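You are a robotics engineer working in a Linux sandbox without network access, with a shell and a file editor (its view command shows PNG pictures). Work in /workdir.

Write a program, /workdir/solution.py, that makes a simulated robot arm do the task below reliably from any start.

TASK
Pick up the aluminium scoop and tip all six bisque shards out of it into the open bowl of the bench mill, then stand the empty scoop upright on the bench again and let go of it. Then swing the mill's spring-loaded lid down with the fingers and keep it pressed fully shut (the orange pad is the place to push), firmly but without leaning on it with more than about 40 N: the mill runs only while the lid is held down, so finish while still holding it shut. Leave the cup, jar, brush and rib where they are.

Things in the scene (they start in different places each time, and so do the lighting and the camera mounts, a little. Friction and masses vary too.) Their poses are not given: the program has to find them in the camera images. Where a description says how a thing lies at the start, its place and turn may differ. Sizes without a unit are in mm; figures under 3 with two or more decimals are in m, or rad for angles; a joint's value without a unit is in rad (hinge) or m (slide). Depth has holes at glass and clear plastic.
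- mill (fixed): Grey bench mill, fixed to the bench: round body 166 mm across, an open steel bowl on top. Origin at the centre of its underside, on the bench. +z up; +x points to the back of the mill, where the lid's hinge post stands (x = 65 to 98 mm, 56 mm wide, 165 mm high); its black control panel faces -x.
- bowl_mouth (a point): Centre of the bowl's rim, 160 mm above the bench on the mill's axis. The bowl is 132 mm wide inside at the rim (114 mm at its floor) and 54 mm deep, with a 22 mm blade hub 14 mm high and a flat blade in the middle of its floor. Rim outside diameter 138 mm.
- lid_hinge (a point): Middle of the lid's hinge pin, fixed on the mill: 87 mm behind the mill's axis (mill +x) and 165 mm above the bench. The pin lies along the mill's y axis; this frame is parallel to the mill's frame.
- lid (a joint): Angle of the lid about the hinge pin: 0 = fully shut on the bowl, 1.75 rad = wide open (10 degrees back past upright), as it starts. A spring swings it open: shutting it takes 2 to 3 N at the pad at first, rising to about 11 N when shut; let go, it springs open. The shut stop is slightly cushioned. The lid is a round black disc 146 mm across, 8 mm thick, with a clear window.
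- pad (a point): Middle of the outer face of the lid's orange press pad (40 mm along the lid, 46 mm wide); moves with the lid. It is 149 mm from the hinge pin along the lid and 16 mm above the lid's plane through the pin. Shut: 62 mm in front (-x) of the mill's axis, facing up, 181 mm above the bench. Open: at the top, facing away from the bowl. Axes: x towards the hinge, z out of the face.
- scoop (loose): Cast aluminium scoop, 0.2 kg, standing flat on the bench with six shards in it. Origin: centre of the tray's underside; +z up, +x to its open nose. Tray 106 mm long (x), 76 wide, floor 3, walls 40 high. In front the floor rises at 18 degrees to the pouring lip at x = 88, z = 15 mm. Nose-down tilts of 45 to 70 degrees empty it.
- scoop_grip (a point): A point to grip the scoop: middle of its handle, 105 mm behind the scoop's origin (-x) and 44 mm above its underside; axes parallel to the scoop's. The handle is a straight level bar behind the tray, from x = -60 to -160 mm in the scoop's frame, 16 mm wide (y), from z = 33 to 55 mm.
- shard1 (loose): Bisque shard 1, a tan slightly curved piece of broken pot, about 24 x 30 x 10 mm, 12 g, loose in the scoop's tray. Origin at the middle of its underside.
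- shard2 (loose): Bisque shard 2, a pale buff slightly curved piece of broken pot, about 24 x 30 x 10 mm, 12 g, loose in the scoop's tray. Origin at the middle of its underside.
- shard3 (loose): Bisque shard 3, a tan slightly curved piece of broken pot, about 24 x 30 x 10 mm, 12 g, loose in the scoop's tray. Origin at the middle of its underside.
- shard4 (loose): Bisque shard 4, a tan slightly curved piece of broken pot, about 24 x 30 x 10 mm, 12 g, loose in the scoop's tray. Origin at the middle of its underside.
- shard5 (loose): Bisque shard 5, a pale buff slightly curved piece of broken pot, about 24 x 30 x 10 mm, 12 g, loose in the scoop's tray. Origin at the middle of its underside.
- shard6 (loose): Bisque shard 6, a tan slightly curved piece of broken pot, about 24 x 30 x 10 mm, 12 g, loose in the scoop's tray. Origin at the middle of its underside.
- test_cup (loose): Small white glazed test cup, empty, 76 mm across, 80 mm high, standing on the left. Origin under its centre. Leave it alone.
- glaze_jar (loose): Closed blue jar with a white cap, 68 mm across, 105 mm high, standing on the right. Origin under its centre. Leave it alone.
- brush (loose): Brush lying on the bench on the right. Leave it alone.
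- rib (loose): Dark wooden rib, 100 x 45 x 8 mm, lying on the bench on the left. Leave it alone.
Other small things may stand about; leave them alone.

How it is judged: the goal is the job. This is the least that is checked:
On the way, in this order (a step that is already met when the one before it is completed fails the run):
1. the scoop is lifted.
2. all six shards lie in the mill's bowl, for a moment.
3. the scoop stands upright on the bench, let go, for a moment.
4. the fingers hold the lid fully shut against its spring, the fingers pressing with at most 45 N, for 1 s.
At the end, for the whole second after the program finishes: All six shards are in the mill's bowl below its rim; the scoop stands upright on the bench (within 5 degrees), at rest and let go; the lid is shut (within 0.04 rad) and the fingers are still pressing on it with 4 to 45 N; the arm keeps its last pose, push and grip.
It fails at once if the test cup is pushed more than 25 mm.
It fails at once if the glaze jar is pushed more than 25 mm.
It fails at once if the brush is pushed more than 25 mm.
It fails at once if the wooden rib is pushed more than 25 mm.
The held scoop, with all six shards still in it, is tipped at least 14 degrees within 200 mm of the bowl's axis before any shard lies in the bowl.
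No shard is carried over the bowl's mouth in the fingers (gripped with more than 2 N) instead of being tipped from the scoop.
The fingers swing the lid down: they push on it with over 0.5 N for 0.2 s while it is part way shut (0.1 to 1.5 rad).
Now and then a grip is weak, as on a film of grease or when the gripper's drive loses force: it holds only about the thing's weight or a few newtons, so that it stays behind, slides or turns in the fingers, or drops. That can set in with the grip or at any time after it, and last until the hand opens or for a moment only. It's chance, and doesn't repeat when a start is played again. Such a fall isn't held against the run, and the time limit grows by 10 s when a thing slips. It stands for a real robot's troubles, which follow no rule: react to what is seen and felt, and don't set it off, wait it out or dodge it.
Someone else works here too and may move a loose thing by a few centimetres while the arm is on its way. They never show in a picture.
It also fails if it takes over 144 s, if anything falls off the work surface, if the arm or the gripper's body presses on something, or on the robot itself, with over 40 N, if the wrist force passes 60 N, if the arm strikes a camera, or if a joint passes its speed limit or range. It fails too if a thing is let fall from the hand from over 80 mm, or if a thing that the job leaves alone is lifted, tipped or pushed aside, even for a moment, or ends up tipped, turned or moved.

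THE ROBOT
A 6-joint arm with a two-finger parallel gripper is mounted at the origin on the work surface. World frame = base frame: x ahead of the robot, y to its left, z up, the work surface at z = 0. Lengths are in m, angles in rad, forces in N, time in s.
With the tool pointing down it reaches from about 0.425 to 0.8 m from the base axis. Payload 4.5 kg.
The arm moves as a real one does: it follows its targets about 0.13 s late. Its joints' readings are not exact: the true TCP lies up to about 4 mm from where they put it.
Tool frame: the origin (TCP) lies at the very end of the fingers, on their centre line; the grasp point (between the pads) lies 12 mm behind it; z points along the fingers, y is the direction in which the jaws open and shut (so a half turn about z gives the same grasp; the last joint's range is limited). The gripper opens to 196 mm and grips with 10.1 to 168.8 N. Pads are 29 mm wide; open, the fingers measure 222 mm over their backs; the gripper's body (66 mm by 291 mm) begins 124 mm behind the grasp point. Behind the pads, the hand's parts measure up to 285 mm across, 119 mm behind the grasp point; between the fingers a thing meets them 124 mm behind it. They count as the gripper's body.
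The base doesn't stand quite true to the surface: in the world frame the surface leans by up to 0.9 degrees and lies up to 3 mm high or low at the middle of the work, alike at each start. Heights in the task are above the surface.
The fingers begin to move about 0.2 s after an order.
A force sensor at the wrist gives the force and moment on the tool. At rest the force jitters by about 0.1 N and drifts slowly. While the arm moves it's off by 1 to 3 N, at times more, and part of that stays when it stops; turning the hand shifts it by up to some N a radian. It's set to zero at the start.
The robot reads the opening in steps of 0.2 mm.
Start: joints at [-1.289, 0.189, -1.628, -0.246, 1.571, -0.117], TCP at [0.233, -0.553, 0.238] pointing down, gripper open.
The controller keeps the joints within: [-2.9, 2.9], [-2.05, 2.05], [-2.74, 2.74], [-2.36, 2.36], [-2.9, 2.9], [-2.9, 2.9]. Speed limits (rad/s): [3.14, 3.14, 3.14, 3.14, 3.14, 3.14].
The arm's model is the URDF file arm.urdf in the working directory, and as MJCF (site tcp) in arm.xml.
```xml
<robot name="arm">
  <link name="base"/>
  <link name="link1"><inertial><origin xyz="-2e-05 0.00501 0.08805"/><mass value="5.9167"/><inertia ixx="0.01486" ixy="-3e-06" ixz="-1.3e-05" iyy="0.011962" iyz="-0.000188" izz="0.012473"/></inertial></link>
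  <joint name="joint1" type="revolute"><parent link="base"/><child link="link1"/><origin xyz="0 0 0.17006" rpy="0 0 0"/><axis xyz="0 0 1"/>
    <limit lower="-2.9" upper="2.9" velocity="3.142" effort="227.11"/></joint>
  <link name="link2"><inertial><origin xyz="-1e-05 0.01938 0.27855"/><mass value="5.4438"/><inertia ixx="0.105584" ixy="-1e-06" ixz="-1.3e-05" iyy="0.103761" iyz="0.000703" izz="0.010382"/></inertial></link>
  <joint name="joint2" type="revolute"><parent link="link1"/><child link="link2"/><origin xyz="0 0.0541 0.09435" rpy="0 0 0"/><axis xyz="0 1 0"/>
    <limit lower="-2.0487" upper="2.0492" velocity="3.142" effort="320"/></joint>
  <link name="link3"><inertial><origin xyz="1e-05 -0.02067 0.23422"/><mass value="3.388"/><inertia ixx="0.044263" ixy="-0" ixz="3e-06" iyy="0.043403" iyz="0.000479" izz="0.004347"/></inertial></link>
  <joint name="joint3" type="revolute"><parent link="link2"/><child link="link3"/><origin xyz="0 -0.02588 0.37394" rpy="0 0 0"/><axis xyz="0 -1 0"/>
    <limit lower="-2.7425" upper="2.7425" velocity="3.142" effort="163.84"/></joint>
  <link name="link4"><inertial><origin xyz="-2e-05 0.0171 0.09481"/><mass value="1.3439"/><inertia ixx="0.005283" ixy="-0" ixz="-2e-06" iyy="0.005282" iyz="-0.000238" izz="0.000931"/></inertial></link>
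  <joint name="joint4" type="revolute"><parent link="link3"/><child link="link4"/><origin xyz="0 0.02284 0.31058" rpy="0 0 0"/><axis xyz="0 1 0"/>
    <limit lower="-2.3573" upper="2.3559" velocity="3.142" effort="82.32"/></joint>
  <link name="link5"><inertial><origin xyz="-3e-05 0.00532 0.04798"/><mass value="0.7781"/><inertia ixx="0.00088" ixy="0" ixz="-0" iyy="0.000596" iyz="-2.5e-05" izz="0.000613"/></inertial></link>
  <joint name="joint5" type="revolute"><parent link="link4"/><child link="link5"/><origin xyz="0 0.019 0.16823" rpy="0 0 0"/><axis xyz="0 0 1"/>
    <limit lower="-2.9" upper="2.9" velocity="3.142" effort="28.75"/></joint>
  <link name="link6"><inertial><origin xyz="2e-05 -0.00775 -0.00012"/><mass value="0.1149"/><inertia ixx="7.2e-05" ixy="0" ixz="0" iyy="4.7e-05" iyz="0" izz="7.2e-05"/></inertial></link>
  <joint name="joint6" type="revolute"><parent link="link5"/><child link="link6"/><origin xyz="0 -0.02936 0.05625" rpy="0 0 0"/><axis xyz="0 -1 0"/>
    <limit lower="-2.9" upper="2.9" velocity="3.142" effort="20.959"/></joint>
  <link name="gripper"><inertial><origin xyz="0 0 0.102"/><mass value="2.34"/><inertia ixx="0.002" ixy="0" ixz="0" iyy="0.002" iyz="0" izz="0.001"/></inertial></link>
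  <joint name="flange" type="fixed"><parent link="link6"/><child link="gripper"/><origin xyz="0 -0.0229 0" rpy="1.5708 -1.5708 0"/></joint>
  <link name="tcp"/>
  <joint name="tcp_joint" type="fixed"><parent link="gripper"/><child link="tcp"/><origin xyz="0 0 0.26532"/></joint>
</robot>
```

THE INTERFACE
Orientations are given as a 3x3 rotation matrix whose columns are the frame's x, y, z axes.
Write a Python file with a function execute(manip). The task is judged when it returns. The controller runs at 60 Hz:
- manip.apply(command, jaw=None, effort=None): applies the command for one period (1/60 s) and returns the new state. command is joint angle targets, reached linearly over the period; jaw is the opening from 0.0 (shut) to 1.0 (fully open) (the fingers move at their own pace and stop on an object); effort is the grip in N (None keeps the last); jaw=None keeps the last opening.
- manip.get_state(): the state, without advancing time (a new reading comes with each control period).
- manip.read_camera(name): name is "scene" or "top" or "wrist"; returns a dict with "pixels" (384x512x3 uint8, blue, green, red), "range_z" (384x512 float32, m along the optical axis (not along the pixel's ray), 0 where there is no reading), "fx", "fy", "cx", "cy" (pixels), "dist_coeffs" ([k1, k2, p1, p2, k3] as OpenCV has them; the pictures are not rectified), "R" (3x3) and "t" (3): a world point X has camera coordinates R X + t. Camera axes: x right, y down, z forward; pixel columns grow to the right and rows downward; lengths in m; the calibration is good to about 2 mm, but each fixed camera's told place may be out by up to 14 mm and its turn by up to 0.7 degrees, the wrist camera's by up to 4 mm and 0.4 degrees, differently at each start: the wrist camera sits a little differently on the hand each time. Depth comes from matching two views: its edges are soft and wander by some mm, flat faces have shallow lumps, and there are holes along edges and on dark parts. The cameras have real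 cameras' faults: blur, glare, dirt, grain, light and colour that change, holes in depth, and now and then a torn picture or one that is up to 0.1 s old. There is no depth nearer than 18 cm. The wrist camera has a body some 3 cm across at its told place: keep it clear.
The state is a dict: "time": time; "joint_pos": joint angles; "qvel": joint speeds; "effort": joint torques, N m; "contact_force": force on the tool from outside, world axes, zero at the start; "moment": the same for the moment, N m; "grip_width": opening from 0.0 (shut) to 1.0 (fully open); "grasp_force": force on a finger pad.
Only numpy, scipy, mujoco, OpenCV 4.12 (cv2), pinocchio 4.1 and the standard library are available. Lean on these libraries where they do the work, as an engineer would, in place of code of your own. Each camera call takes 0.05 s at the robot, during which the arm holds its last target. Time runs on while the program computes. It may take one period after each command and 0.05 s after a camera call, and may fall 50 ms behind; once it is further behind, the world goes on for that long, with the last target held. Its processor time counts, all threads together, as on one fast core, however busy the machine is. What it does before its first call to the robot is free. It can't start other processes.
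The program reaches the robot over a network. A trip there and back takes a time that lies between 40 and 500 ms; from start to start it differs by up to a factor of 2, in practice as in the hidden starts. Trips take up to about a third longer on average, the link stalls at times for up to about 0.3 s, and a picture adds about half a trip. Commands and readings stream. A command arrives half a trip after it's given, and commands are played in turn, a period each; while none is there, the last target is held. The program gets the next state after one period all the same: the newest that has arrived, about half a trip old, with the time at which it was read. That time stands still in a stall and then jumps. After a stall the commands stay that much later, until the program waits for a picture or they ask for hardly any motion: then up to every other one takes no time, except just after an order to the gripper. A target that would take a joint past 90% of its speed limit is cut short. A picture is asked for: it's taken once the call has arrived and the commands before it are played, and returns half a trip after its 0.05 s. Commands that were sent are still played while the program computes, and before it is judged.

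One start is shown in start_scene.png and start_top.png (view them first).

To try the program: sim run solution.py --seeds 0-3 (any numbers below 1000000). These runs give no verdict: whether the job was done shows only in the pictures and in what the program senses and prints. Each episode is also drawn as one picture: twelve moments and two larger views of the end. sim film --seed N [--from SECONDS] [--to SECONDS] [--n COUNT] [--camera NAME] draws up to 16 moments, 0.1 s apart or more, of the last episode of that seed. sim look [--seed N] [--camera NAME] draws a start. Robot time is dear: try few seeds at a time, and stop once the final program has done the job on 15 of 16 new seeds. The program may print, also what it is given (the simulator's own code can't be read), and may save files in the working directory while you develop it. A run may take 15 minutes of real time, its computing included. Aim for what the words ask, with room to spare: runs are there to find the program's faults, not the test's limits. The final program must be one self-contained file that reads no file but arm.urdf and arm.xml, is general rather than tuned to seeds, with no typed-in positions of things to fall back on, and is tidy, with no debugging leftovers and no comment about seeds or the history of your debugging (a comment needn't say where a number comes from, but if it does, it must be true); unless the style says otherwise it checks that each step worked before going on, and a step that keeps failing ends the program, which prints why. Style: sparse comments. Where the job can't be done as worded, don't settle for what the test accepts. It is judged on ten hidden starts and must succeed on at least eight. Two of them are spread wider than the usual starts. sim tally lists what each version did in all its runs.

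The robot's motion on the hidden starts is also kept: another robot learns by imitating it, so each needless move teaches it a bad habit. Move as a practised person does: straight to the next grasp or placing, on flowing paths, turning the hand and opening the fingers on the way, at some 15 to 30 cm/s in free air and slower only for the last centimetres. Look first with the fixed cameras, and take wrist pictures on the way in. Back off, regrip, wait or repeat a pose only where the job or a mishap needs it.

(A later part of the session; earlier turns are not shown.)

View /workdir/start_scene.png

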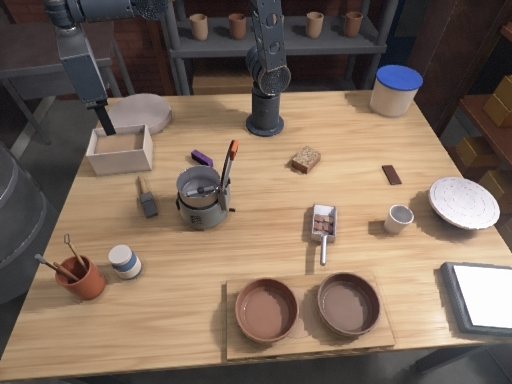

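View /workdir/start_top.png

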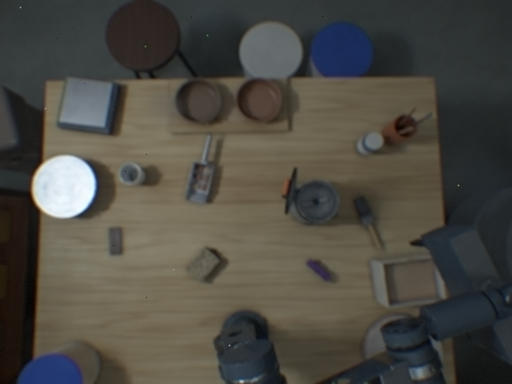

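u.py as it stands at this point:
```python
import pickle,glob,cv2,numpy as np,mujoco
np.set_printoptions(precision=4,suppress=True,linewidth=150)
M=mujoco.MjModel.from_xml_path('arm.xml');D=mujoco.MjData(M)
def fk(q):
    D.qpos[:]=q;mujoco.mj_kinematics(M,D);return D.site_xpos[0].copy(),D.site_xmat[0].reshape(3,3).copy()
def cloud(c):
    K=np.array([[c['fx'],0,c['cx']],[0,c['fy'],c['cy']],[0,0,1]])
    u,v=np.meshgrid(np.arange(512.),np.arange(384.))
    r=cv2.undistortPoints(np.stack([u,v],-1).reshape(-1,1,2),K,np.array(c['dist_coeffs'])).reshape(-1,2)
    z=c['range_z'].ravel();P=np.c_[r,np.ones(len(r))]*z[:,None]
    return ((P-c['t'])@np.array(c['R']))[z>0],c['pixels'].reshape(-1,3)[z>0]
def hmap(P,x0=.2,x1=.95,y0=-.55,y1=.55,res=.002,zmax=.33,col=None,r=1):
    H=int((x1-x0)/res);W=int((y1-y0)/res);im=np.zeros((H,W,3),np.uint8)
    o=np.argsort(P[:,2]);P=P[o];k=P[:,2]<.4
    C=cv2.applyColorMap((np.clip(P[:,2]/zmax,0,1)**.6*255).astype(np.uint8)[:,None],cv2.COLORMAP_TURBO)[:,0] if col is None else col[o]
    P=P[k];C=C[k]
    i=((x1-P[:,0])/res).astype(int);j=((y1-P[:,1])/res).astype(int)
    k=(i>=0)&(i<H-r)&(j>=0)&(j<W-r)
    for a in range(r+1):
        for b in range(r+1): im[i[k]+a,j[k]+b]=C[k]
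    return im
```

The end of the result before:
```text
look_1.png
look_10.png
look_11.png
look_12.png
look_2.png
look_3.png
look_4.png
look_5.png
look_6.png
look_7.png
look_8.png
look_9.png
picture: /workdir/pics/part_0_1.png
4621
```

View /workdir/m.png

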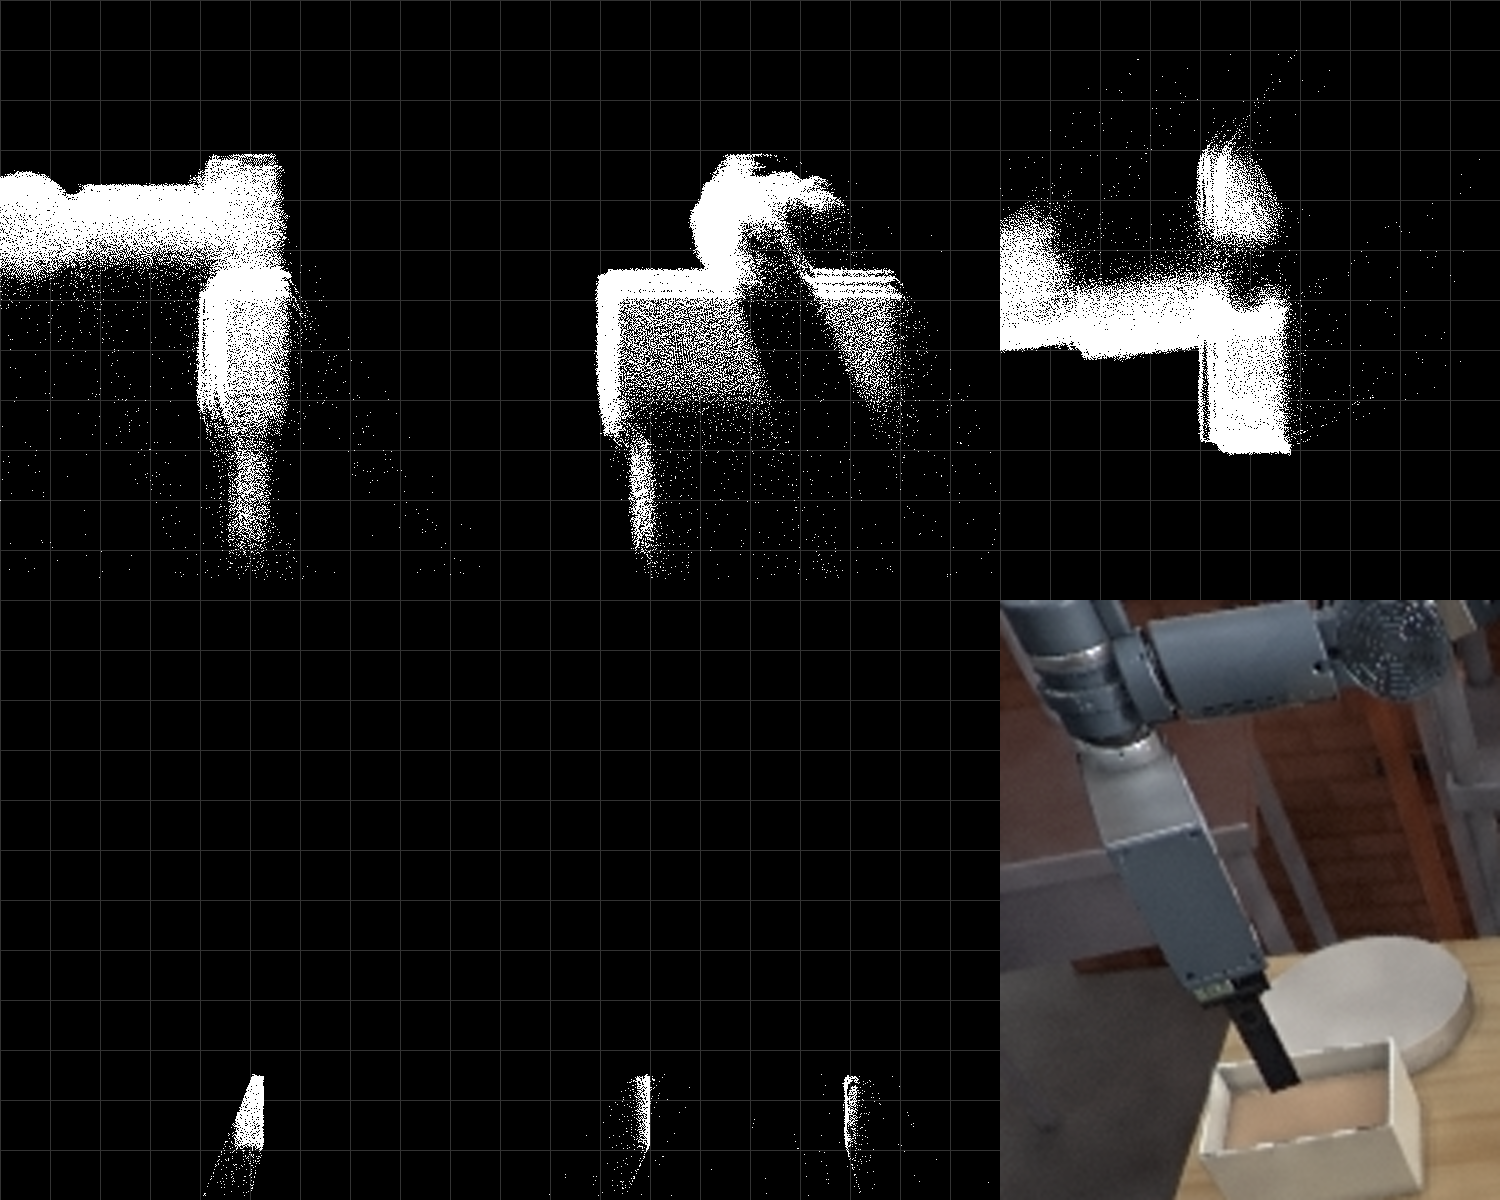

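```bash
cd /workdir; cat > p1.py <<'E'
from u import *
import time
from scipy.spatial.transform import Rotation
def plane(P):
    r=np.hypot(P[:,0],P[:,1]);Q=P[(r>.2)&(r<.85)&(P[:,0]>0)&(np.abs(P[:,2])<.05)][::7]
    A=np.c_[Q[:,:2],np.ones(len(Q))];c=np.array([0,0,np.median(Q[:,2])])
    for tol in (.02,.012,.007,.005,.004):
        k=np.abs(Q[:,2]-A@c)<tol;c=np.linalg.lstsq(A[k],Q[k,2],rcond=None)[0]
    return c,np.std((Q[:,2]-A@c)[k])
def grid(P,lo,shape,res):
    ij=np.floor((P[:,:2]-lo)/res+.5).astype(int);k=((ij>=0)&(ij<shape)).all(1)
    H=np.full(shape,-1,np.float32);np.maximum.at(H,tuple(ij[k].T),P[k,2].astype(np.float32))
    return H
def scoop_t(x,y):
    y=np.abs(y)
    h=np.where((x>-.056)&(x<.088)&(y<.038),np.where((y>.031)|(x<-.049),.03,.012),0.)
    h=np.where((x>-.16)&(x<-.053)&(y<.009),.05,h)
    return h,(x>-.175)&(x<.1)&(y<np.where(x>-.07,.055,.035))
def mill_t(x,y):
    r=np.hypot(x,y)
    return np.where(r<.055,.11,np.where(r<.072,.14,0.)),(r<.072)|((r>.095)&(r<.115))
def match(P,t,lo,hi,yaws,cap,res=.005,n=36):
    lo=np.array(lo)-n*res;shape=tuple(((np.array(hi)-lo)/res).astype(int)+n)
    H=grid(P,lo,shape,res);w=(H>-1).astype(np.float32);h=np.clip(H,0,cap)*w
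    x,y=np.mgrid[-n:n+1,-n:n+1]*res;best=(9,)
    cc=lambda a,b:cv2.matchTemplate(a,b.astype(np.float32),cv2.TM_CCORR)
    for a in yaws:
        T,m=t(np.cos(a)*x+np.sin(a)*y,np.cos(a)*y-np.sin(a)*x);T=cv2.GaussianBlur(T,(0,0),.7)*m
        e=cc(w,T*T);S=(cc(h*h,m)-2*cc(h,T)+e+.1*(T*T).sum())/(e+.1*(T*T).sum())
        i=np.unravel_index(S.argmin(),S.shape)
        if S[i]<best[0]:best=(S[i],*(lo+(np.array(i)+n)*res),np.degrees(a))
    return np.array(best)
if __name__=='__main__':
  for f in sorted(glob.glob('d/cap*')):
    o=pickle.load(open(f,'rb'))
    for n in ('scene','top'):
        P=cloud(o[n])[0];c,sd=plane(P);P[:,2]-=P[:,:2]@c[:2]+c[2];t=time.time()
        s=match(P[P[:,2]<.2],scoop_t,(.3,-.5),(.85,.5),np.radians(np.arange(0,360,8)),.08)
        m=match(P[P[:,2]<.2],mill_t,(.3,-.5),(.85,.5),[0],.2)
        L=P[(P[:,2]>.22)&(P[:,2]<.34)&(np.hypot(*(P[:,:2]-m[1:3]).T)<.16)];d=np.median(L[:,:2],0)-m[1:3]
        print(n,np.degrees(c[:2]),round(c@[.6,0,1],4),round(sd,4),s,m,len(L),np.degrees(np.arctan2(d[1],d[0])).round(),round(time.time()-t,2))
E
python3 p1.py
```

```text
scene [-0.0573  0.6444] -0.0049 0.002 [  0.4105   0.61     0.2    128.    ] [ 0.1467  0.555  -0.135   0.    ] 265 76.0 0.17
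top [-0.3836  0.8871] -0.0054 0.002 [  0.3534   0.595    0.225  128.    ] [ 0.1176  0.535  -0.12    0.    ] 227 87.0 0.16
scene [-0.1604  0.9258] -0.0042 0.002 [ 0.5704  0.435  -0.435  24.    ] [0.1648 0.505  0.305  0.    ] 244 33.0 0.15
top [0.0741 0.4202] 0.0083 0.002 [  0.3218   0.535   -0.185  128.    ] [0.1418 0.525  0.3    0.    ] 316 42.0 0.12
scene [-0.0192  0.0634] -0.0043 0.002 [  0.3982   0.505    0.28   136.    ] [ 0.1849  0.585  -0.285   0.    ] 313 57.0 0.16
top [-0.3297 -0.1469] 0.0093 0.002 [  0.4038   0.51     0.27   136.    ] [ 0.1169  0.58   -0.3     0.    ] 191 70.0 0.16
scene [-0.6274  0.7776] 0.0135 0.002 [  0.4043   0.55    -0.22   168.    ] [0.192 0.455 0.295 0.   ] 214 26.0 0.16
top [-0.3282  0.4122] 0.0054 0.002 [  0.2879   0.565   -0.22   168.    ] [0.1628 0.475  0.295  0.    ] 337 39.0 0.14
scene [-0.4634  0.0215] 0.0079 0.002 [  0.4142   0.575    0.125  128.    ] [ 0.2239  0.54   -0.25    0.    ] 335 47.0 0.12
top [-0.2065  0.3209] 0.0001 0.002 [  0.3336   0.57     0.135  128.    ] [ 0.1317  0.52   -0.24    0.    ] 220 53.0 0.12
scene [-0.5349  0.3427] 0.0118 0.002 [  0.511   0.475  -0.14  128.   ] [0.1612 0.52   0.295  0.    ] 261 35.0 0.14
top [-0.4309  0.3285] -0.0115 0.002 [  0.2677   0.475   -0.14   128.    ] [0.1508 0.53   0.3    0.    ] 325 46.0 0.14
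scene [-0.5671  0.4885] 0.005 0.002 [  0.3041   0.51     0.19   160.    ] [ 0.2212  0.55   -0.21    0.    ] 349 44.0 0.13
top [0.3221 0.2363] 0.0026 0.002 [  0.3109   0.515    0.18   160.    ] [ 0.1256  0.55   -0.22    0.    ] 242 54.0 0.13
scene [0.0763 0.3798] 0.0026 0.002 [  0.4424   0.585   -0.195  152.    ] [0.1512 0.495  0.105  0.    ] 218 47.0 0.14
top [-0.1    -0.2181] 0.0025 0.002 [  0.2306   0.58    -0.205  152.    ] [0.1338 0.485  0.105  0.    ] 301 57.0 0.14
```

```bash
cd /workdir; cat > core.py <<'E'
"""Tip the shards from the scoop into the bench mill, then hold the mill's lid shut."""
from itertools import product

import cv2
import mujoco
import numpy as np
from scipy.interpolate import BSpline, CubicSpline
from scipy.ndimage import gaussian_filter1d
from scipy.optimize import least_squares
from scipy.spatial.transform import Rotation, Slerp

DT = 1 / 60
JAW_SPAN = 0.196
JOINT_LIMITS = np.array([2.9, 2.05, 2.74, 2.36, 2.9, 2.9]) - 0.05
SPEED, TURN_SPEED, JOINT_SPEED = 0.28, 1.1, 1.3
CLEARANCE = 0.03

RIM_HEIGHT = 0.160
HINGE = np.array([0.087, 0.0, 0.165])
LID_OPEN = 1.75
LIP = np.array([0.088, 0.0, 0.015])


class Failure(Exception):
    pass


# ---------------------------------------------------------------- geometry

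def pose(position=(0, 0, 0), yaw=0.0, pitch=0.0, roll=0.0):
    T = np.eye(4)
    T[:3, :3] = Rotation.from_euler("ZYX", [yaw, pitch, roll]).as_matrix()
    T[:3, 3] = position
    return T


def yaw_of(T):
    return np.arctan2(T[1, 0], T[0, 0])


def to_world(T, points):
    return np.asarray(points) @ T[:3, :3].T + T[:3, 3]


def to_local(T, points):
    return (np.asarray(points) - T[:3, 3]) @ T[:3, :3]


def raised(T, height):
    return pose((0, 0, height)) @ T


def hand_down(position, yaw):
    return pose(position, yaw, roll=np.pi)


def lid_frame(angle):
    """The lid in the mill's frame: origin on the hinge, the lid along -x, z out of its top."""
    return pose(HINGE, pitch=angle)


# ---------------------------------------------------------------- kinematics and planning

class Kinematics:
    def __init__(self):
        self.model = mujoco.MjModel.from_xml_path("arm.xml")
        self.data = mujoco.MjData(self.model)

    def forward(self, q):
        self.data.qpos[:] = q
        mujoco.mj_kinematics(self.model, self.data)
        T = np.eye(4)
        T[:3, :3] = self.data.site_xmat[0].reshape(3, 3)
        T[:3, 3] = self.data.site_xpos[0]
        return T

    def inverse(self, T, q):
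        """Joint angles for the pose T on the branch of q, or None."""
        jac, quat, error = np.zeros((6, 6)), np.zeros(4), np.zeros(6)
        for _ in range(30):
            now = self.forward(q)
            error[:3] = T[:3, 3] - now[:3, 3]
            mujoco.mju_mat2Quat(quat, (T[:3, :3] @ now[:3, :3].T).ravel())
            mujoco.mju_quat2Vel(error[3:], quat, 1.0)
            if error @ error < 1e-10:
                usable = np.all(np.abs(q) < JOINT_LIMITS) and q[2] < -0.3 and np.sin(q[4]) > 0.2
                return q if usable else None
            mujoco.mj_comPos(self.model, self.data)
            mujoco.mj_jacSite(self.model, self.data, jac[:3], jac[3:], 0)
            step = np.linalg.solve(jac.T @ jac + 1e-6 * np.eye(6), jac.T @ error)
            q = q + step * min(1.0, 0.5 / np.abs(step).max())
        return None

    def track(self, poses, q):
        path = []
        for T in poses:
            q = self.inverse(T, q)
            if q is None:
                return None
            path.append(q)
        return np.array(path)


KIN = Kinematics()


class Obstacles:
    """Distance from the arm, and from the scoop if it is held, to the things on the bench."""

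    def __init__(self, mill, boxes, opening, held=None):
        spec = mujoco.MjSpec.from_file("arm.xml")
        box, cylinder = mujoco.mjtGeom.mjGEOM_BOX, mujoco.mjtGeom.mjGEOM_CYLINDER

        def add(body, kind, T, size):
            moving = int(body.name != "world")
            body.add_geom(type=kind, pos=T[:3, 3], size=size, contype=moving, conaffinity=1 - moving,
                          quat=Rotation.from_matrix(T[:3, :3]).as_quat(scalar_first=True),
                          margin=0.05 * moving)

        for name, length, radius in (("link3", 0.31, 0.06), ("link4", 0.225, 0.048)):
            add(spec.body(name), mujoco.mjtGeom.mjGEOM_CAPSULE, pose((0, 0.02, length / 2)),
                (radius, length / 2, 0))
        hand, tcp = spec.body("gripper"), pose(spec.site("tcp").pos)
        add(hand, box, tcp @ pose((0, 0, -0.198)), (0.033, 0.146, 0.068))
        add(hand, box, tcp @ pose((0.073, 0.018, -0.245)), (0.02, 0.02, 0.02))
        for side in (-1, 1):
            add(hand, box, tcp @ pose((0, side * (opening / 2 + 0.0065), -0.065)), (0.0145, 0.0065, 0.065))
        if held is not None:
            add(hand, box, tcp @ held @ pose((0.016, 0, 0.02)), (0.072, 0.038, 0.02))
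            add(hand, box, tcp @ held @ pose((-0.11, 0, 0.044)), (0.05, 0.008, 0.011))

        world, lid = spec.worldbody, mill @ lid_frame(LID_OPEN)
        add(world, cylinder, mill @ pose((0, 0, 0.055)), (0.083, 0.055, 0))
        add(world, cylinder, mill @ pose((0, 0, 0.08)), (0.069, 0.08, 0))
        add(world, box, mill @ pose((0.0815, 0, 0.086)), (0.0165, 0.028, 0.086))
        add(world, cylinder, lid @ pose((-0.087, 0, 0.002)), (0.073, 0.006, 0))
        add(world, box, lid @ pose((-0.149, 0, 0.008)), (0.02, 0.023, 0.008))
        for T, size in boxes:
            add(world, box, T, size)
        self.model = spec.compile()
        self.data = mujoco.MjData(self.model)

    def distance(self, q):
        self.data.qpos[:] = q
        mujoco.mj_kinematics(self.model, self.data)
        mujoco.mj_collision(self.model, self.data)
        return self.data.contact.dist.min(initial=0.05)


def straight(q, goal):
    start = KIN.forward(q)
    turn = Slerp([0, 1], Rotation.from_matrix([start[:3, :3], goal[:3, :3]]))
    s = np.linspace(0, 1, 8)
    poses = start + s[:, None, None] * (goal - start)
    poses[:, :3, :3] = turn(s).as_matrix()
    return reachable(KIN.track(poses, q))


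def reachable(solution):
    if solution is None:
        raise Failure("a needed pose is out of the arm's reach")
    return solution


def arch(q0, q1, obstacles, leave=0.0, arrive=0.0):
    """Shortest clear arch from q0 to q1, starting and ending with the given upright stretches."""
    T0, T1 = KIN.forward(q0), KIN.forward(q1)
    p0, p1, up = T0[:3, 3], T1[:3, 3], np.array([0, 0, 1.0])
    a, b = p0 + leave * up, p1 + arrive * up
    side = np.cross(up, b - a)
    side /= np.linalg.norm(side) + 1e-9
    s = np.linspace(0, 1, 49)
    basis = BSpline.design_matrix(s, np.r_[[0] * 4, 0.2, 0.4, 0.6, 0.8, [1] * 4], 3).toarray()
    curves = []
    lifts = (0, 0.04, 0.08, 0.13, 0.18, 0.24, 0.32)
    for h0, h1, bulge, inset in product(lifts, lifts, (0, -0.07, 0.07, -0.14, 0.14), (0.25, 0.0)):
        c, d = a + inset * (b - a) + h0 * up, b + inset * (a - b) + h1 * up
        curves.append(basis @ [p0, a + (c - a) * (0.3 if not leave else 0), c + inset * bulge * side,
                               (2 * c + d) / 3 + bulge * side, (c + 2 * d) / 3 + bulge * side,
                               d + inset * bulge * side, b + (d - b) * (0.3 if not arrive else 0), p1])
    curves = np.array(curves)
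    cost = np.linalg.norm(np.diff(curves, axis=1), axis=2).sum(1)
    cost += 0.5 * np.linalg.norm(np.diff(curves, 2, axis=1), axis=2).sum(1)

    blend = np.clip((s - 0.1 * bool(leave)) / (1 - 0.1 * bool(leave) - 0.1 * bool(arrive)), 0, 1)
    blend = blend * blend * (3 - 2 * blend)
    seeds = q0 + blend[:, None] * (q1 - q0)
    poses = np.tile(np.eye(4), (len(s), 1, 1))
    poses[:, :3, :3] = Slerp([0, 1], Rotation.from_matrix([T0[:3, :3], T1[:3, :3]]))(blend).as_matrix()
    room0, room1 = obstacles.distance(q0) - 0.004, obstacles.distance(q1) - 0.004
    order = list(range(len(s)))
    for wanted in (CLEARANCE, CLEARANCE / 2):
        for curve in curves[np.argsort(cost)]:
            poses[:, :3, 3] = curve
            need = np.minimum(wanted, np.minimum(room0 + 0.12 * np.linalg.norm(curve - p0, axis=1),
                                                 room1 + 0.12 * np.linalg.norm(curve - p1, axis=1)))
            path = seeds.copy()
            for i in order:
                q = KIN.inverse(poses[i], seeds[i])
                if q is None or obstacles.distance(q) < need[i]:
                    order.insert(0, order.pop(order.index(i)))
                    break
                path[i] = q
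            else:
                return path
    raise Failure("no clear path")


def timed(*legs):
    """One flowing joint trajectory, a row per period, through legs of (path, share of full speed)."""
    path, cruise = [legs[0][0][0]], [0.0]
    for leg, share in legs:
        for q in leg[1:]:
            A, B = KIN.forward(path[-1]), KIN.forward(q)
            turn = np.arccos(np.clip((np.trace(A[:3, :3].T @ B[:3, :3]) - 1) / 2, -1, 1))
            step = max(np.linalg.norm(B[:3, 3] - A[:3, 3]) / SPEED, turn / TURN_SPEED,
                       np.abs(q - path[-1]).max() / JOINT_SPEED)
            cruise.append(cruise[-1] + step / share + 1e-6)
            path.append(q)
    t = np.arange(-0.2, cruise[-1] + 0.2 + DT, DT)
    rows = np.column_stack([np.interp(t, cruise, joint) for joint in np.transpose(path)])
    return gaussian_filter1d(rows, 0.08 / DT, axis=0, mode="nearest", radius=12)
E
cat > ex1.py <<'E'
import pickle,time,sys
from p1 import plane,match,scoop_t,mill_t,cloud
def execute(m):
    log={}
    q=m.get_state()['joint_pos']
    log['top']=c=m.read_camera('top');log['scene']=m.read_camera('scene')
    P=cloud(c)[0];pl,_=plane(P);P[:,2]-=P[:,:2]@pl[:2]+pl[2]
    s=match(P[P[:,2]<.2],scoop_t,(.3,-.5),(.85,.5),np.radians(np.arange(0,360,8)),.08)
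    mm=match(P[P[:,2]<.2],mill_t,(.3,-.5),(.85,.5),[0],.2)
    L=P[(P[:,2]>.22)&(P[:,2]<.34)&(np.hypot(*(P[:,:2]-mm[1:3]).T)<.16)];d=np.median(L[:,:2],0)-mm[1:3]
    mill=pose((*mm[1:3],0),np.arctan2(d[1],d[0]));sc=pose((*s[1:3],0),np.radians(s[3]))
    print(s,mm,np.degrees(yaw_of(mill)))
    ob=Obstacles(mill,[],.1)
    for name,T,kw in (('scoop',sc@hand_down((-.07,0,.13),np.pi),dict(arrive=.02)),('lid',mill@hand_down((.15,0,.37),-np.pi/2),dict(leave=.03))):
        t=time.time();q1=KIN.inverse(T,q)
        if q1 is None: print('unreach');continue
        tr=timed((arch(q,q1,ob,**kw),1));print(name,time.time()-t,len(tr)/60,ob.distance(q1))
        S=[m.apply(x,jaw=.5 if name=='scoop' else 0) for x in tr]+[m.apply(q1) for _ in range(9)];q=q1
        log[name]=m.read_camera('wrist');log[name+'q']=q;log[name+'S']=S;log[name+'tr']=tr
    pickle.dump(log,open(f'd/ex1_{time.time_ns()}.pkl','wb'))
E
sed 's/^from u import.*/import numpy as np,cv2/;/^if __name__/,$d' p1.py > t.py; sed -n '/^def cloud/,/^def hmap/p' u.py | sed '$d' >> t.py; cat core.py >> t.py; grep -v '^from p1' ex1.py >> t.py; sim run t.py --seeds 0-3
```

```text
seed 0: ran (10.03 s, 0.07 s of it while the program computed)
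  peaks (forces smoothed over 0.04 s; joint_speed as a share of its limit): {'wrist_N': 2.89, 'joint_speed': 0.33}
  printed:
    [  0.30909444   0.565       -0.22       168.        ] [0.17080636 0.475      0.3        0.        ] 36.882665669340646
    scoop 0.017239093780517578 2.316666666666667 0.05
    lid 0.025176048278808594 2.85 0.03962792298696487
seed 1: ran (10.25 s, 0.14 s of it while the program computed)
  peaks (forces smoothed over 0.04 s; joint_speed as a share of its limit): {'wrist_N': 2.96, 'joint_speed': 0.41}
  printed:
    [  0.37272234   0.6          0.22       128.        ] [ 0.11932243  0.535      -0.12        0.        ] 86.91154324674568
    scoop 0.16636967658996582 4.166666666666667 0.036555564984762215
    lid 0.04161548614501953 1.9166666666666667 0.03962853447636197
seed 2: ran (8.77 s, 0.07 s of it while the program computed)
  peaks (forces smoothed over 0.04 s; joint_speed as a share of its limit): {'wrist_N': 2.81, 'joint_speed': 0.39}
  printed:
    [  0.30439922   0.525       -0.195      136.        ] [0.14850368 0.525      0.305      0.        ] 41.33514613797386
    scoop 0.01699686050415039 2.1333333333333333 0.05
    lid 0.031287431716918945 3.0166666666666666 0.03962967551392226
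seed 3: ran (10.42 s, 0.11 s of it while the program computed)
  peaks (forces smoothed over 0.04 s; joint_speed as a share of its limit): {'wrist_N': 2.92, 'joint_speed': 0.29}
  printed:
    [  0.43102281   0.51         0.27       136.        ] [ 0.11886259  0.58       -0.3         0.        ] 69.66502391842008
    scoop 0.02575373649597168 3.466666666666667 0.05
    lid 0.031073331832885742 2.1166666666666667 0.039629739446120006
seed 0 drawn, picture: /workdir/pics/film_12_0.png
seed 1 drawn, picture: /workdir/pics/film_12_1.png
seed 2 drawn, picture: /workdir/pics/film_12_2.png
seed 3 drawn, picture: /workdir/pics/film_12_3.png
4 run
```

```bash
cd /workdir; python3 -c "
from u import *
rows=[]
for f in sorted(glob.glob('d/ex1*')):
  o=pickle.load(open(f,'rb'));r=[]
  for n in ('scoop','lid'):
    c=o[n];z=c['range_z'];K=np.array([[c['fx'],0,c['cx']],[0,c['fy'],c['cy']],[0,0,1]])
    h=np.zeros(z.shape);h[z>0]=cloud(c)[0][:,2]+.01
    im=cv2.applyColorMap((np.clip(h/(.08 if n=='scoop' else .35),0,1)*255).astype(np.uint8),cv2.COLORMAP_TURBO);im[z==0]=0
    r+=[c['pixels'][:280],im[:280]]
  rows.append(np.hstack(r))
cv2.imwrite('m.png',np.vstack(rows))"
```

View /workdir/m.png

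View /workdir/pics/film_12_1.png

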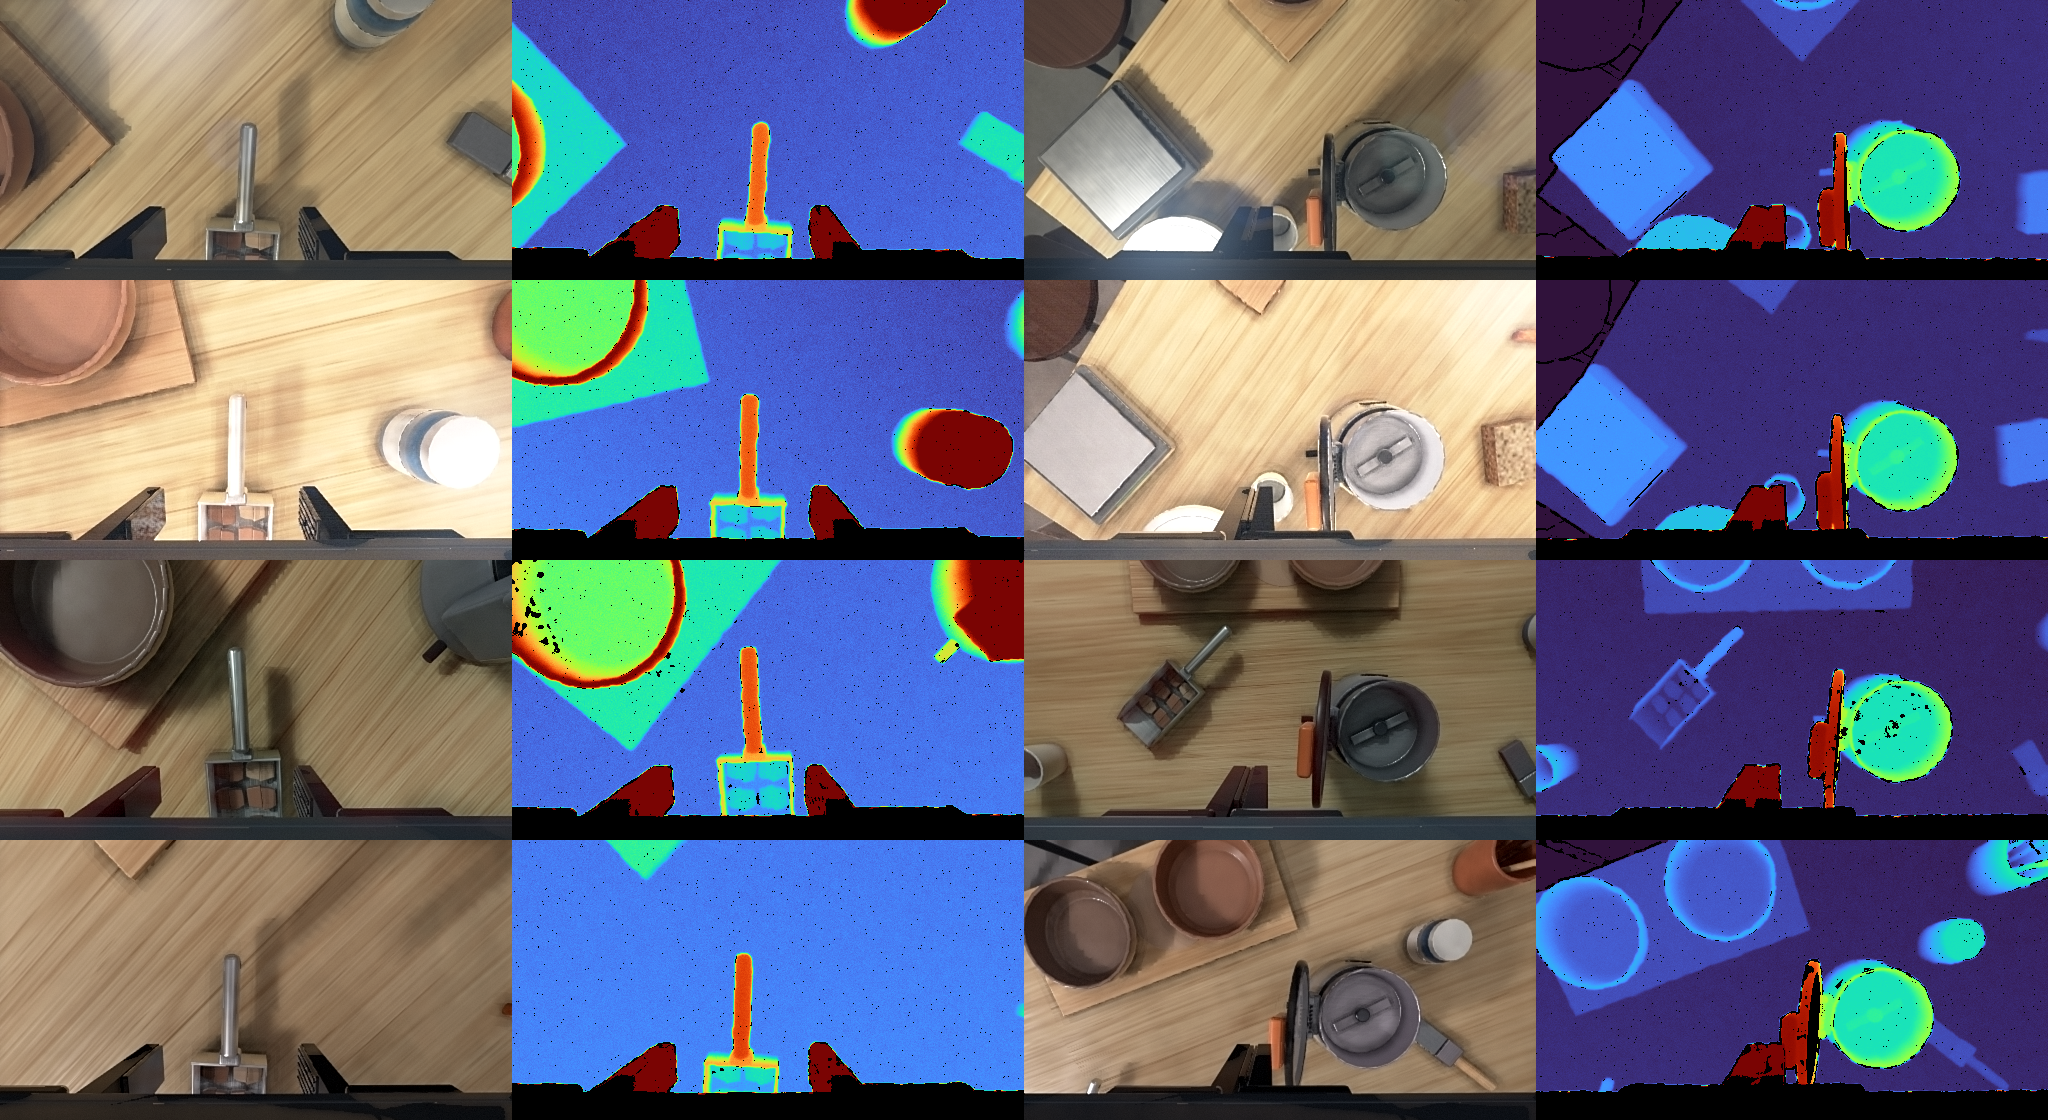

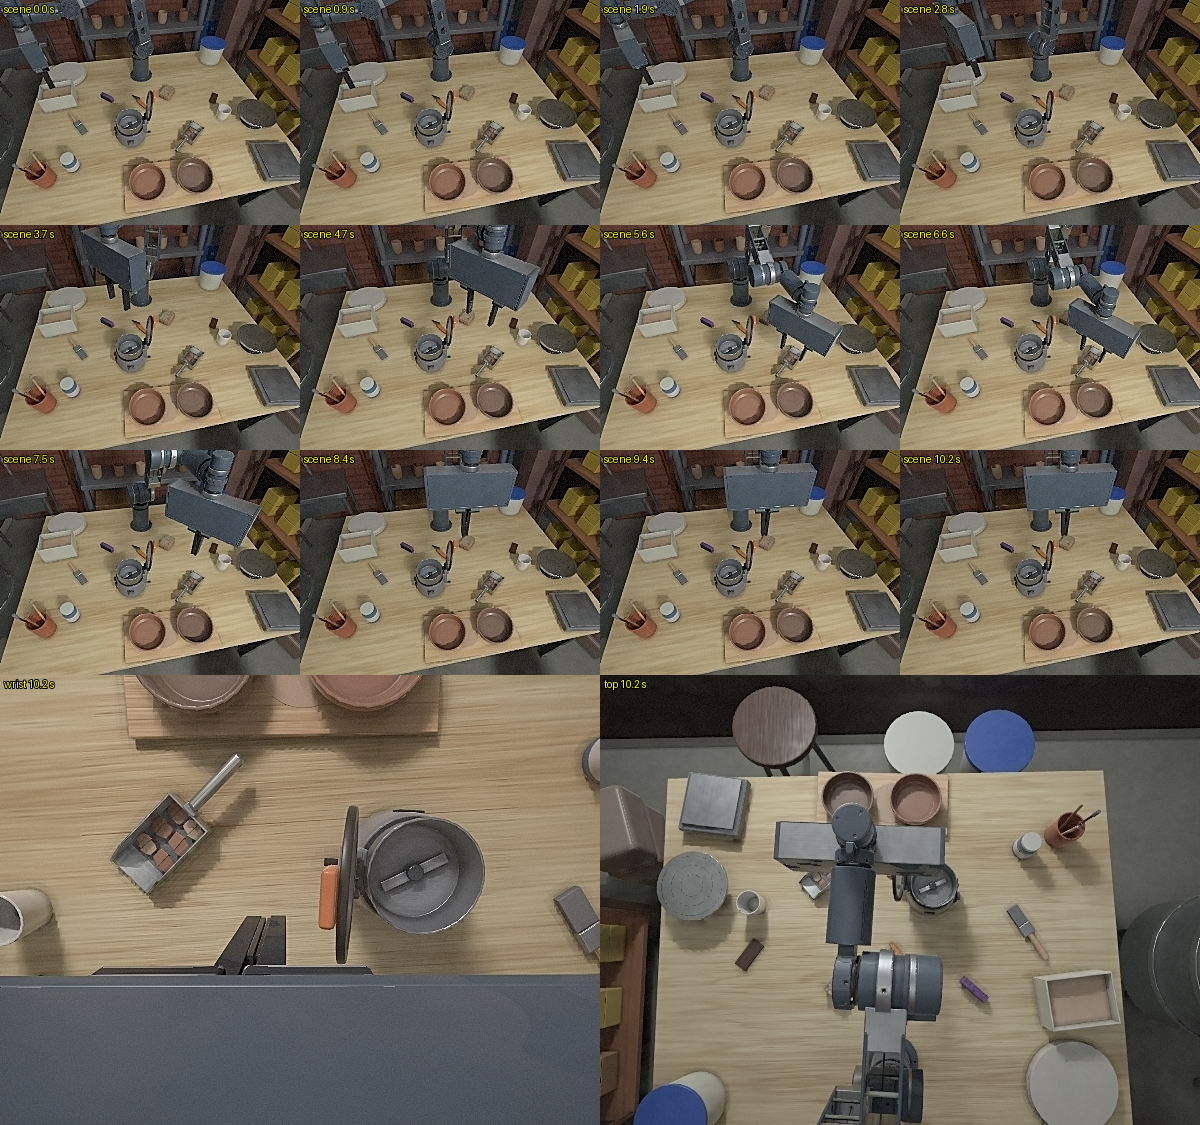

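```bash
cd /workdir; cat > t2.py <<'E'
from p1 import *
from core import *
def side(P,a,b,lo,res=.0006,sz=(620,500)):
    im=np.zeros((sz[0],sz[1],3),np.uint8)
    for k in range(-20,20):
        for ax in (0,1):
            v=int((k*.02-lo[ax])/res)
            if 0<=v<sz[1-ax]:
                if ax: im[sz[0]-1-v]=120 if k%5==0 else 50
                else: im[:,v]=120 if k%5==0 else 50
    i=sz[0]-1-((P[:,b]-lo[1])/res).astype(int);j=((P[:,a]-lo[0])/res).astype(int)
    k=(i>=0)&(i<sz[0])&(j>=0)&(j<sz[1]);im[i[k],j[k]]=255;return im
if __name__=='__main__':
  o=pickle.load(open(sorted(glob.glob('d/ex1*'))[2],'rb'));out=[]
  for n in ('lid','scene','top'):
    P=cloud(o[n])[0];c,sd=plane(P);print(np.degrees(c[:2]),c@[.6,0,1],sd);P[:,2]-=P[:,:2]@c[:2]+c[2]
    mm=match(P[P[:,2]<.2],mill_t,(.3,-.5),(.85,.5),[0],.2,res=.003,n=45);print(mm)
    Q=to_local(pose((*mm[1:3],0),np.radians(85)),P);r=np.hypot(Q[:,0],Q[:,1])
    out.append(np.vstack([side(Q[np.abs(Q[:,1])<.025],0,2,(-.12,-.02)),side(np.c_[r,Q[:,2]][Q[:,0]<.02],0,1,(-.02,-.02))]))
  cv2.imwrite('m.png',np.hstack(out))
  for f in sorted(glob.glob('d/ex1*')):
    o=pickle.load(open(f,'rb'))
    for n in ('scoop','lid'):
      c,sd=plane(cloud(o[n])[0]);print(n,np.degrees(c[:2]),c@[.6,0,1],sd)
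    S=o['lidS'];print(np.array([[s['time'],*s['contact_force'],*s['moment']] for s in S[::20]]))
E
python3 t2.py
```

View /workdir/m.png

```text
[-0.4736  0.235 ] -0.000388078713870095 0.0011296735332457376
[ 0.1309  0.54   -0.131   0.    ]
[-0.08    0.6512] -0.00500564703669796 0.002017801251807563
[ 0.179  0.552 -0.137  0.   ]
[-0.3816  0.8785] -0.005338952045881687 0.002027284665708616
[ 0.1481  0.534  -0.119   0.    ]
scoop [-0.5537  0.1269] -0.0013808447633983107 0.0008374565564653518
lid [-0.3834 -0.0956] 0.002137805768265979 0.0011266236617261459
[[ 3.6833  0.0443 -0.4005  0.2571  0.0087  0.0125  0.0122]
 [ 4.025   0.0331 -0.2353  0.1587 -0.0074  0.0009 -0.0027]
 [ 4.3583 -0.9313 -2.5089 -1.4202 -0.252   0.018  -0.0041]
 [ 4.6917 -0.0619 -0.767   0.9337 -0.0397  0.0155 -0.0066]
 [ 5.025  -0.1853 -0.3564 -0.8082  0.0097 -0.0032  0.0009]
 [ 5.3417  0.0294 -0.0084 -0.9531 -0.0151 -0.0134 -0.0052]
 [ 5.6833  0.6987 -0.3342 -0.4984 -0.002  -0.0036  0.0029]
 [ 6.025  -0.0071  0.0391  0.8039 -0.0197  0.0001  0.0095]
 [ 6.3583 -0.5429  0.6518  0.0795 -0.0229 -0.0002 -0.0045]
 [ 6.6833  0.1885  1.0305 -0.7262  0.1015 -0.0303 -0.0031]]
scoop [-0.4558  0.5663] 0.002514224907702622 0.0008507340038343438
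lid [-0.0747  0.2762] 0.001019051454463283 0.0011168732752537074
[[ 4.6917 -0.9906 -0.1858 -0.1886 -0.0034  0.0283  0.0137]
 [ 5.0417 -1.0139 -0.3017 -0.2377 -0.0099  0.0359  0.0156]
 [ 5.3583 -1.1302 -0.2113 -0.2132 -0.0273  0.0504  0.0136]
 [ 5.7    -0.6739 -0.5534  0.8105 -0.0336  0.0246  0.0088]
 [ 6.05   -0.6629 -0.1484  0.183  -0.0044  0.0213  0.0125]
 [ 6.375  -0.3173 -0.2606 -0.3404 -0.0121  0.0106  0.0022]
 [ 6.7167 -0.0307 -0.6215  0.6254 -0.0052  0.0326  0.0068]
 [ 7.0417 -0.5162 -0.4009  0.4887 -0.0137  0.0311  0.007 ]
 [ 7.3833 -0.3249  0.1927  0.1635 -0.0263  0.0107 -0.0146]]
scoop [-0.3556  0.2381] 0.0005345653161746094 0.0008793261549927448
lid [-0.4736  0.235 ] -0.000388078713870095 0.0011296735332457376
[[ 6.1167  0.1062  0.3165  0.0215 -0.0016 -0.0137  0.0037]
 [ 6.45   -0.1237  0.2451  0.0073 -0.0035  0.0147  0.0068]
 [ 6.775  -0.411   0.3601 -3.4876 -0.009   0.0209 -0.0056]
 [ 7.1167 -0.3713  1.6981  0.486   0.0114 -0.0356 -0.0029]
 [ 7.45    1.506   1.6108  1.8509  0.1277 -0.1089 -0.0117]
 [ 7.775   0.0867 -0.1831  1.1951 -0.0288 -0.002   0.0026]
 [ 8.1083 -0.2044  0.1737  0.3691 -0.0806  0.0521  0.0159]]
scoop [-0.2821  0.2712] 0.0020207588876148697 0.0008260281079375237
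lid [-0.4498  0.4041] 0.0022194955385528214 0.0011173737651674132
[[ 5.8417  0.0093 -0.252  -0.2855 -0.0176 -0.0054  0.0033]
 [ 6.1583  0.1301 -0.0969 -0.3557 -0.0202 -0.0116 -0.    ]
 [ 6.4833 -0.1493 -0.0348 -0.3722 -0.0096  0.0032 -0.0059]
 [ 6.8417 -0.3589  1.2452 -1.3691  0.1061  0.026  -0.0089]
 [ 7.175  -0.3661 -2.1131  0.6588 -0.2124 -0.017  -0.0063]
 [ 7.5167  0.8066  0.2543 -1.9507  0.0049 -0.0133 -0.0067]
 [ 7.8417 -1.1    -0.4331 -0.4279  0.0839  0.0192  0.0102]]
```

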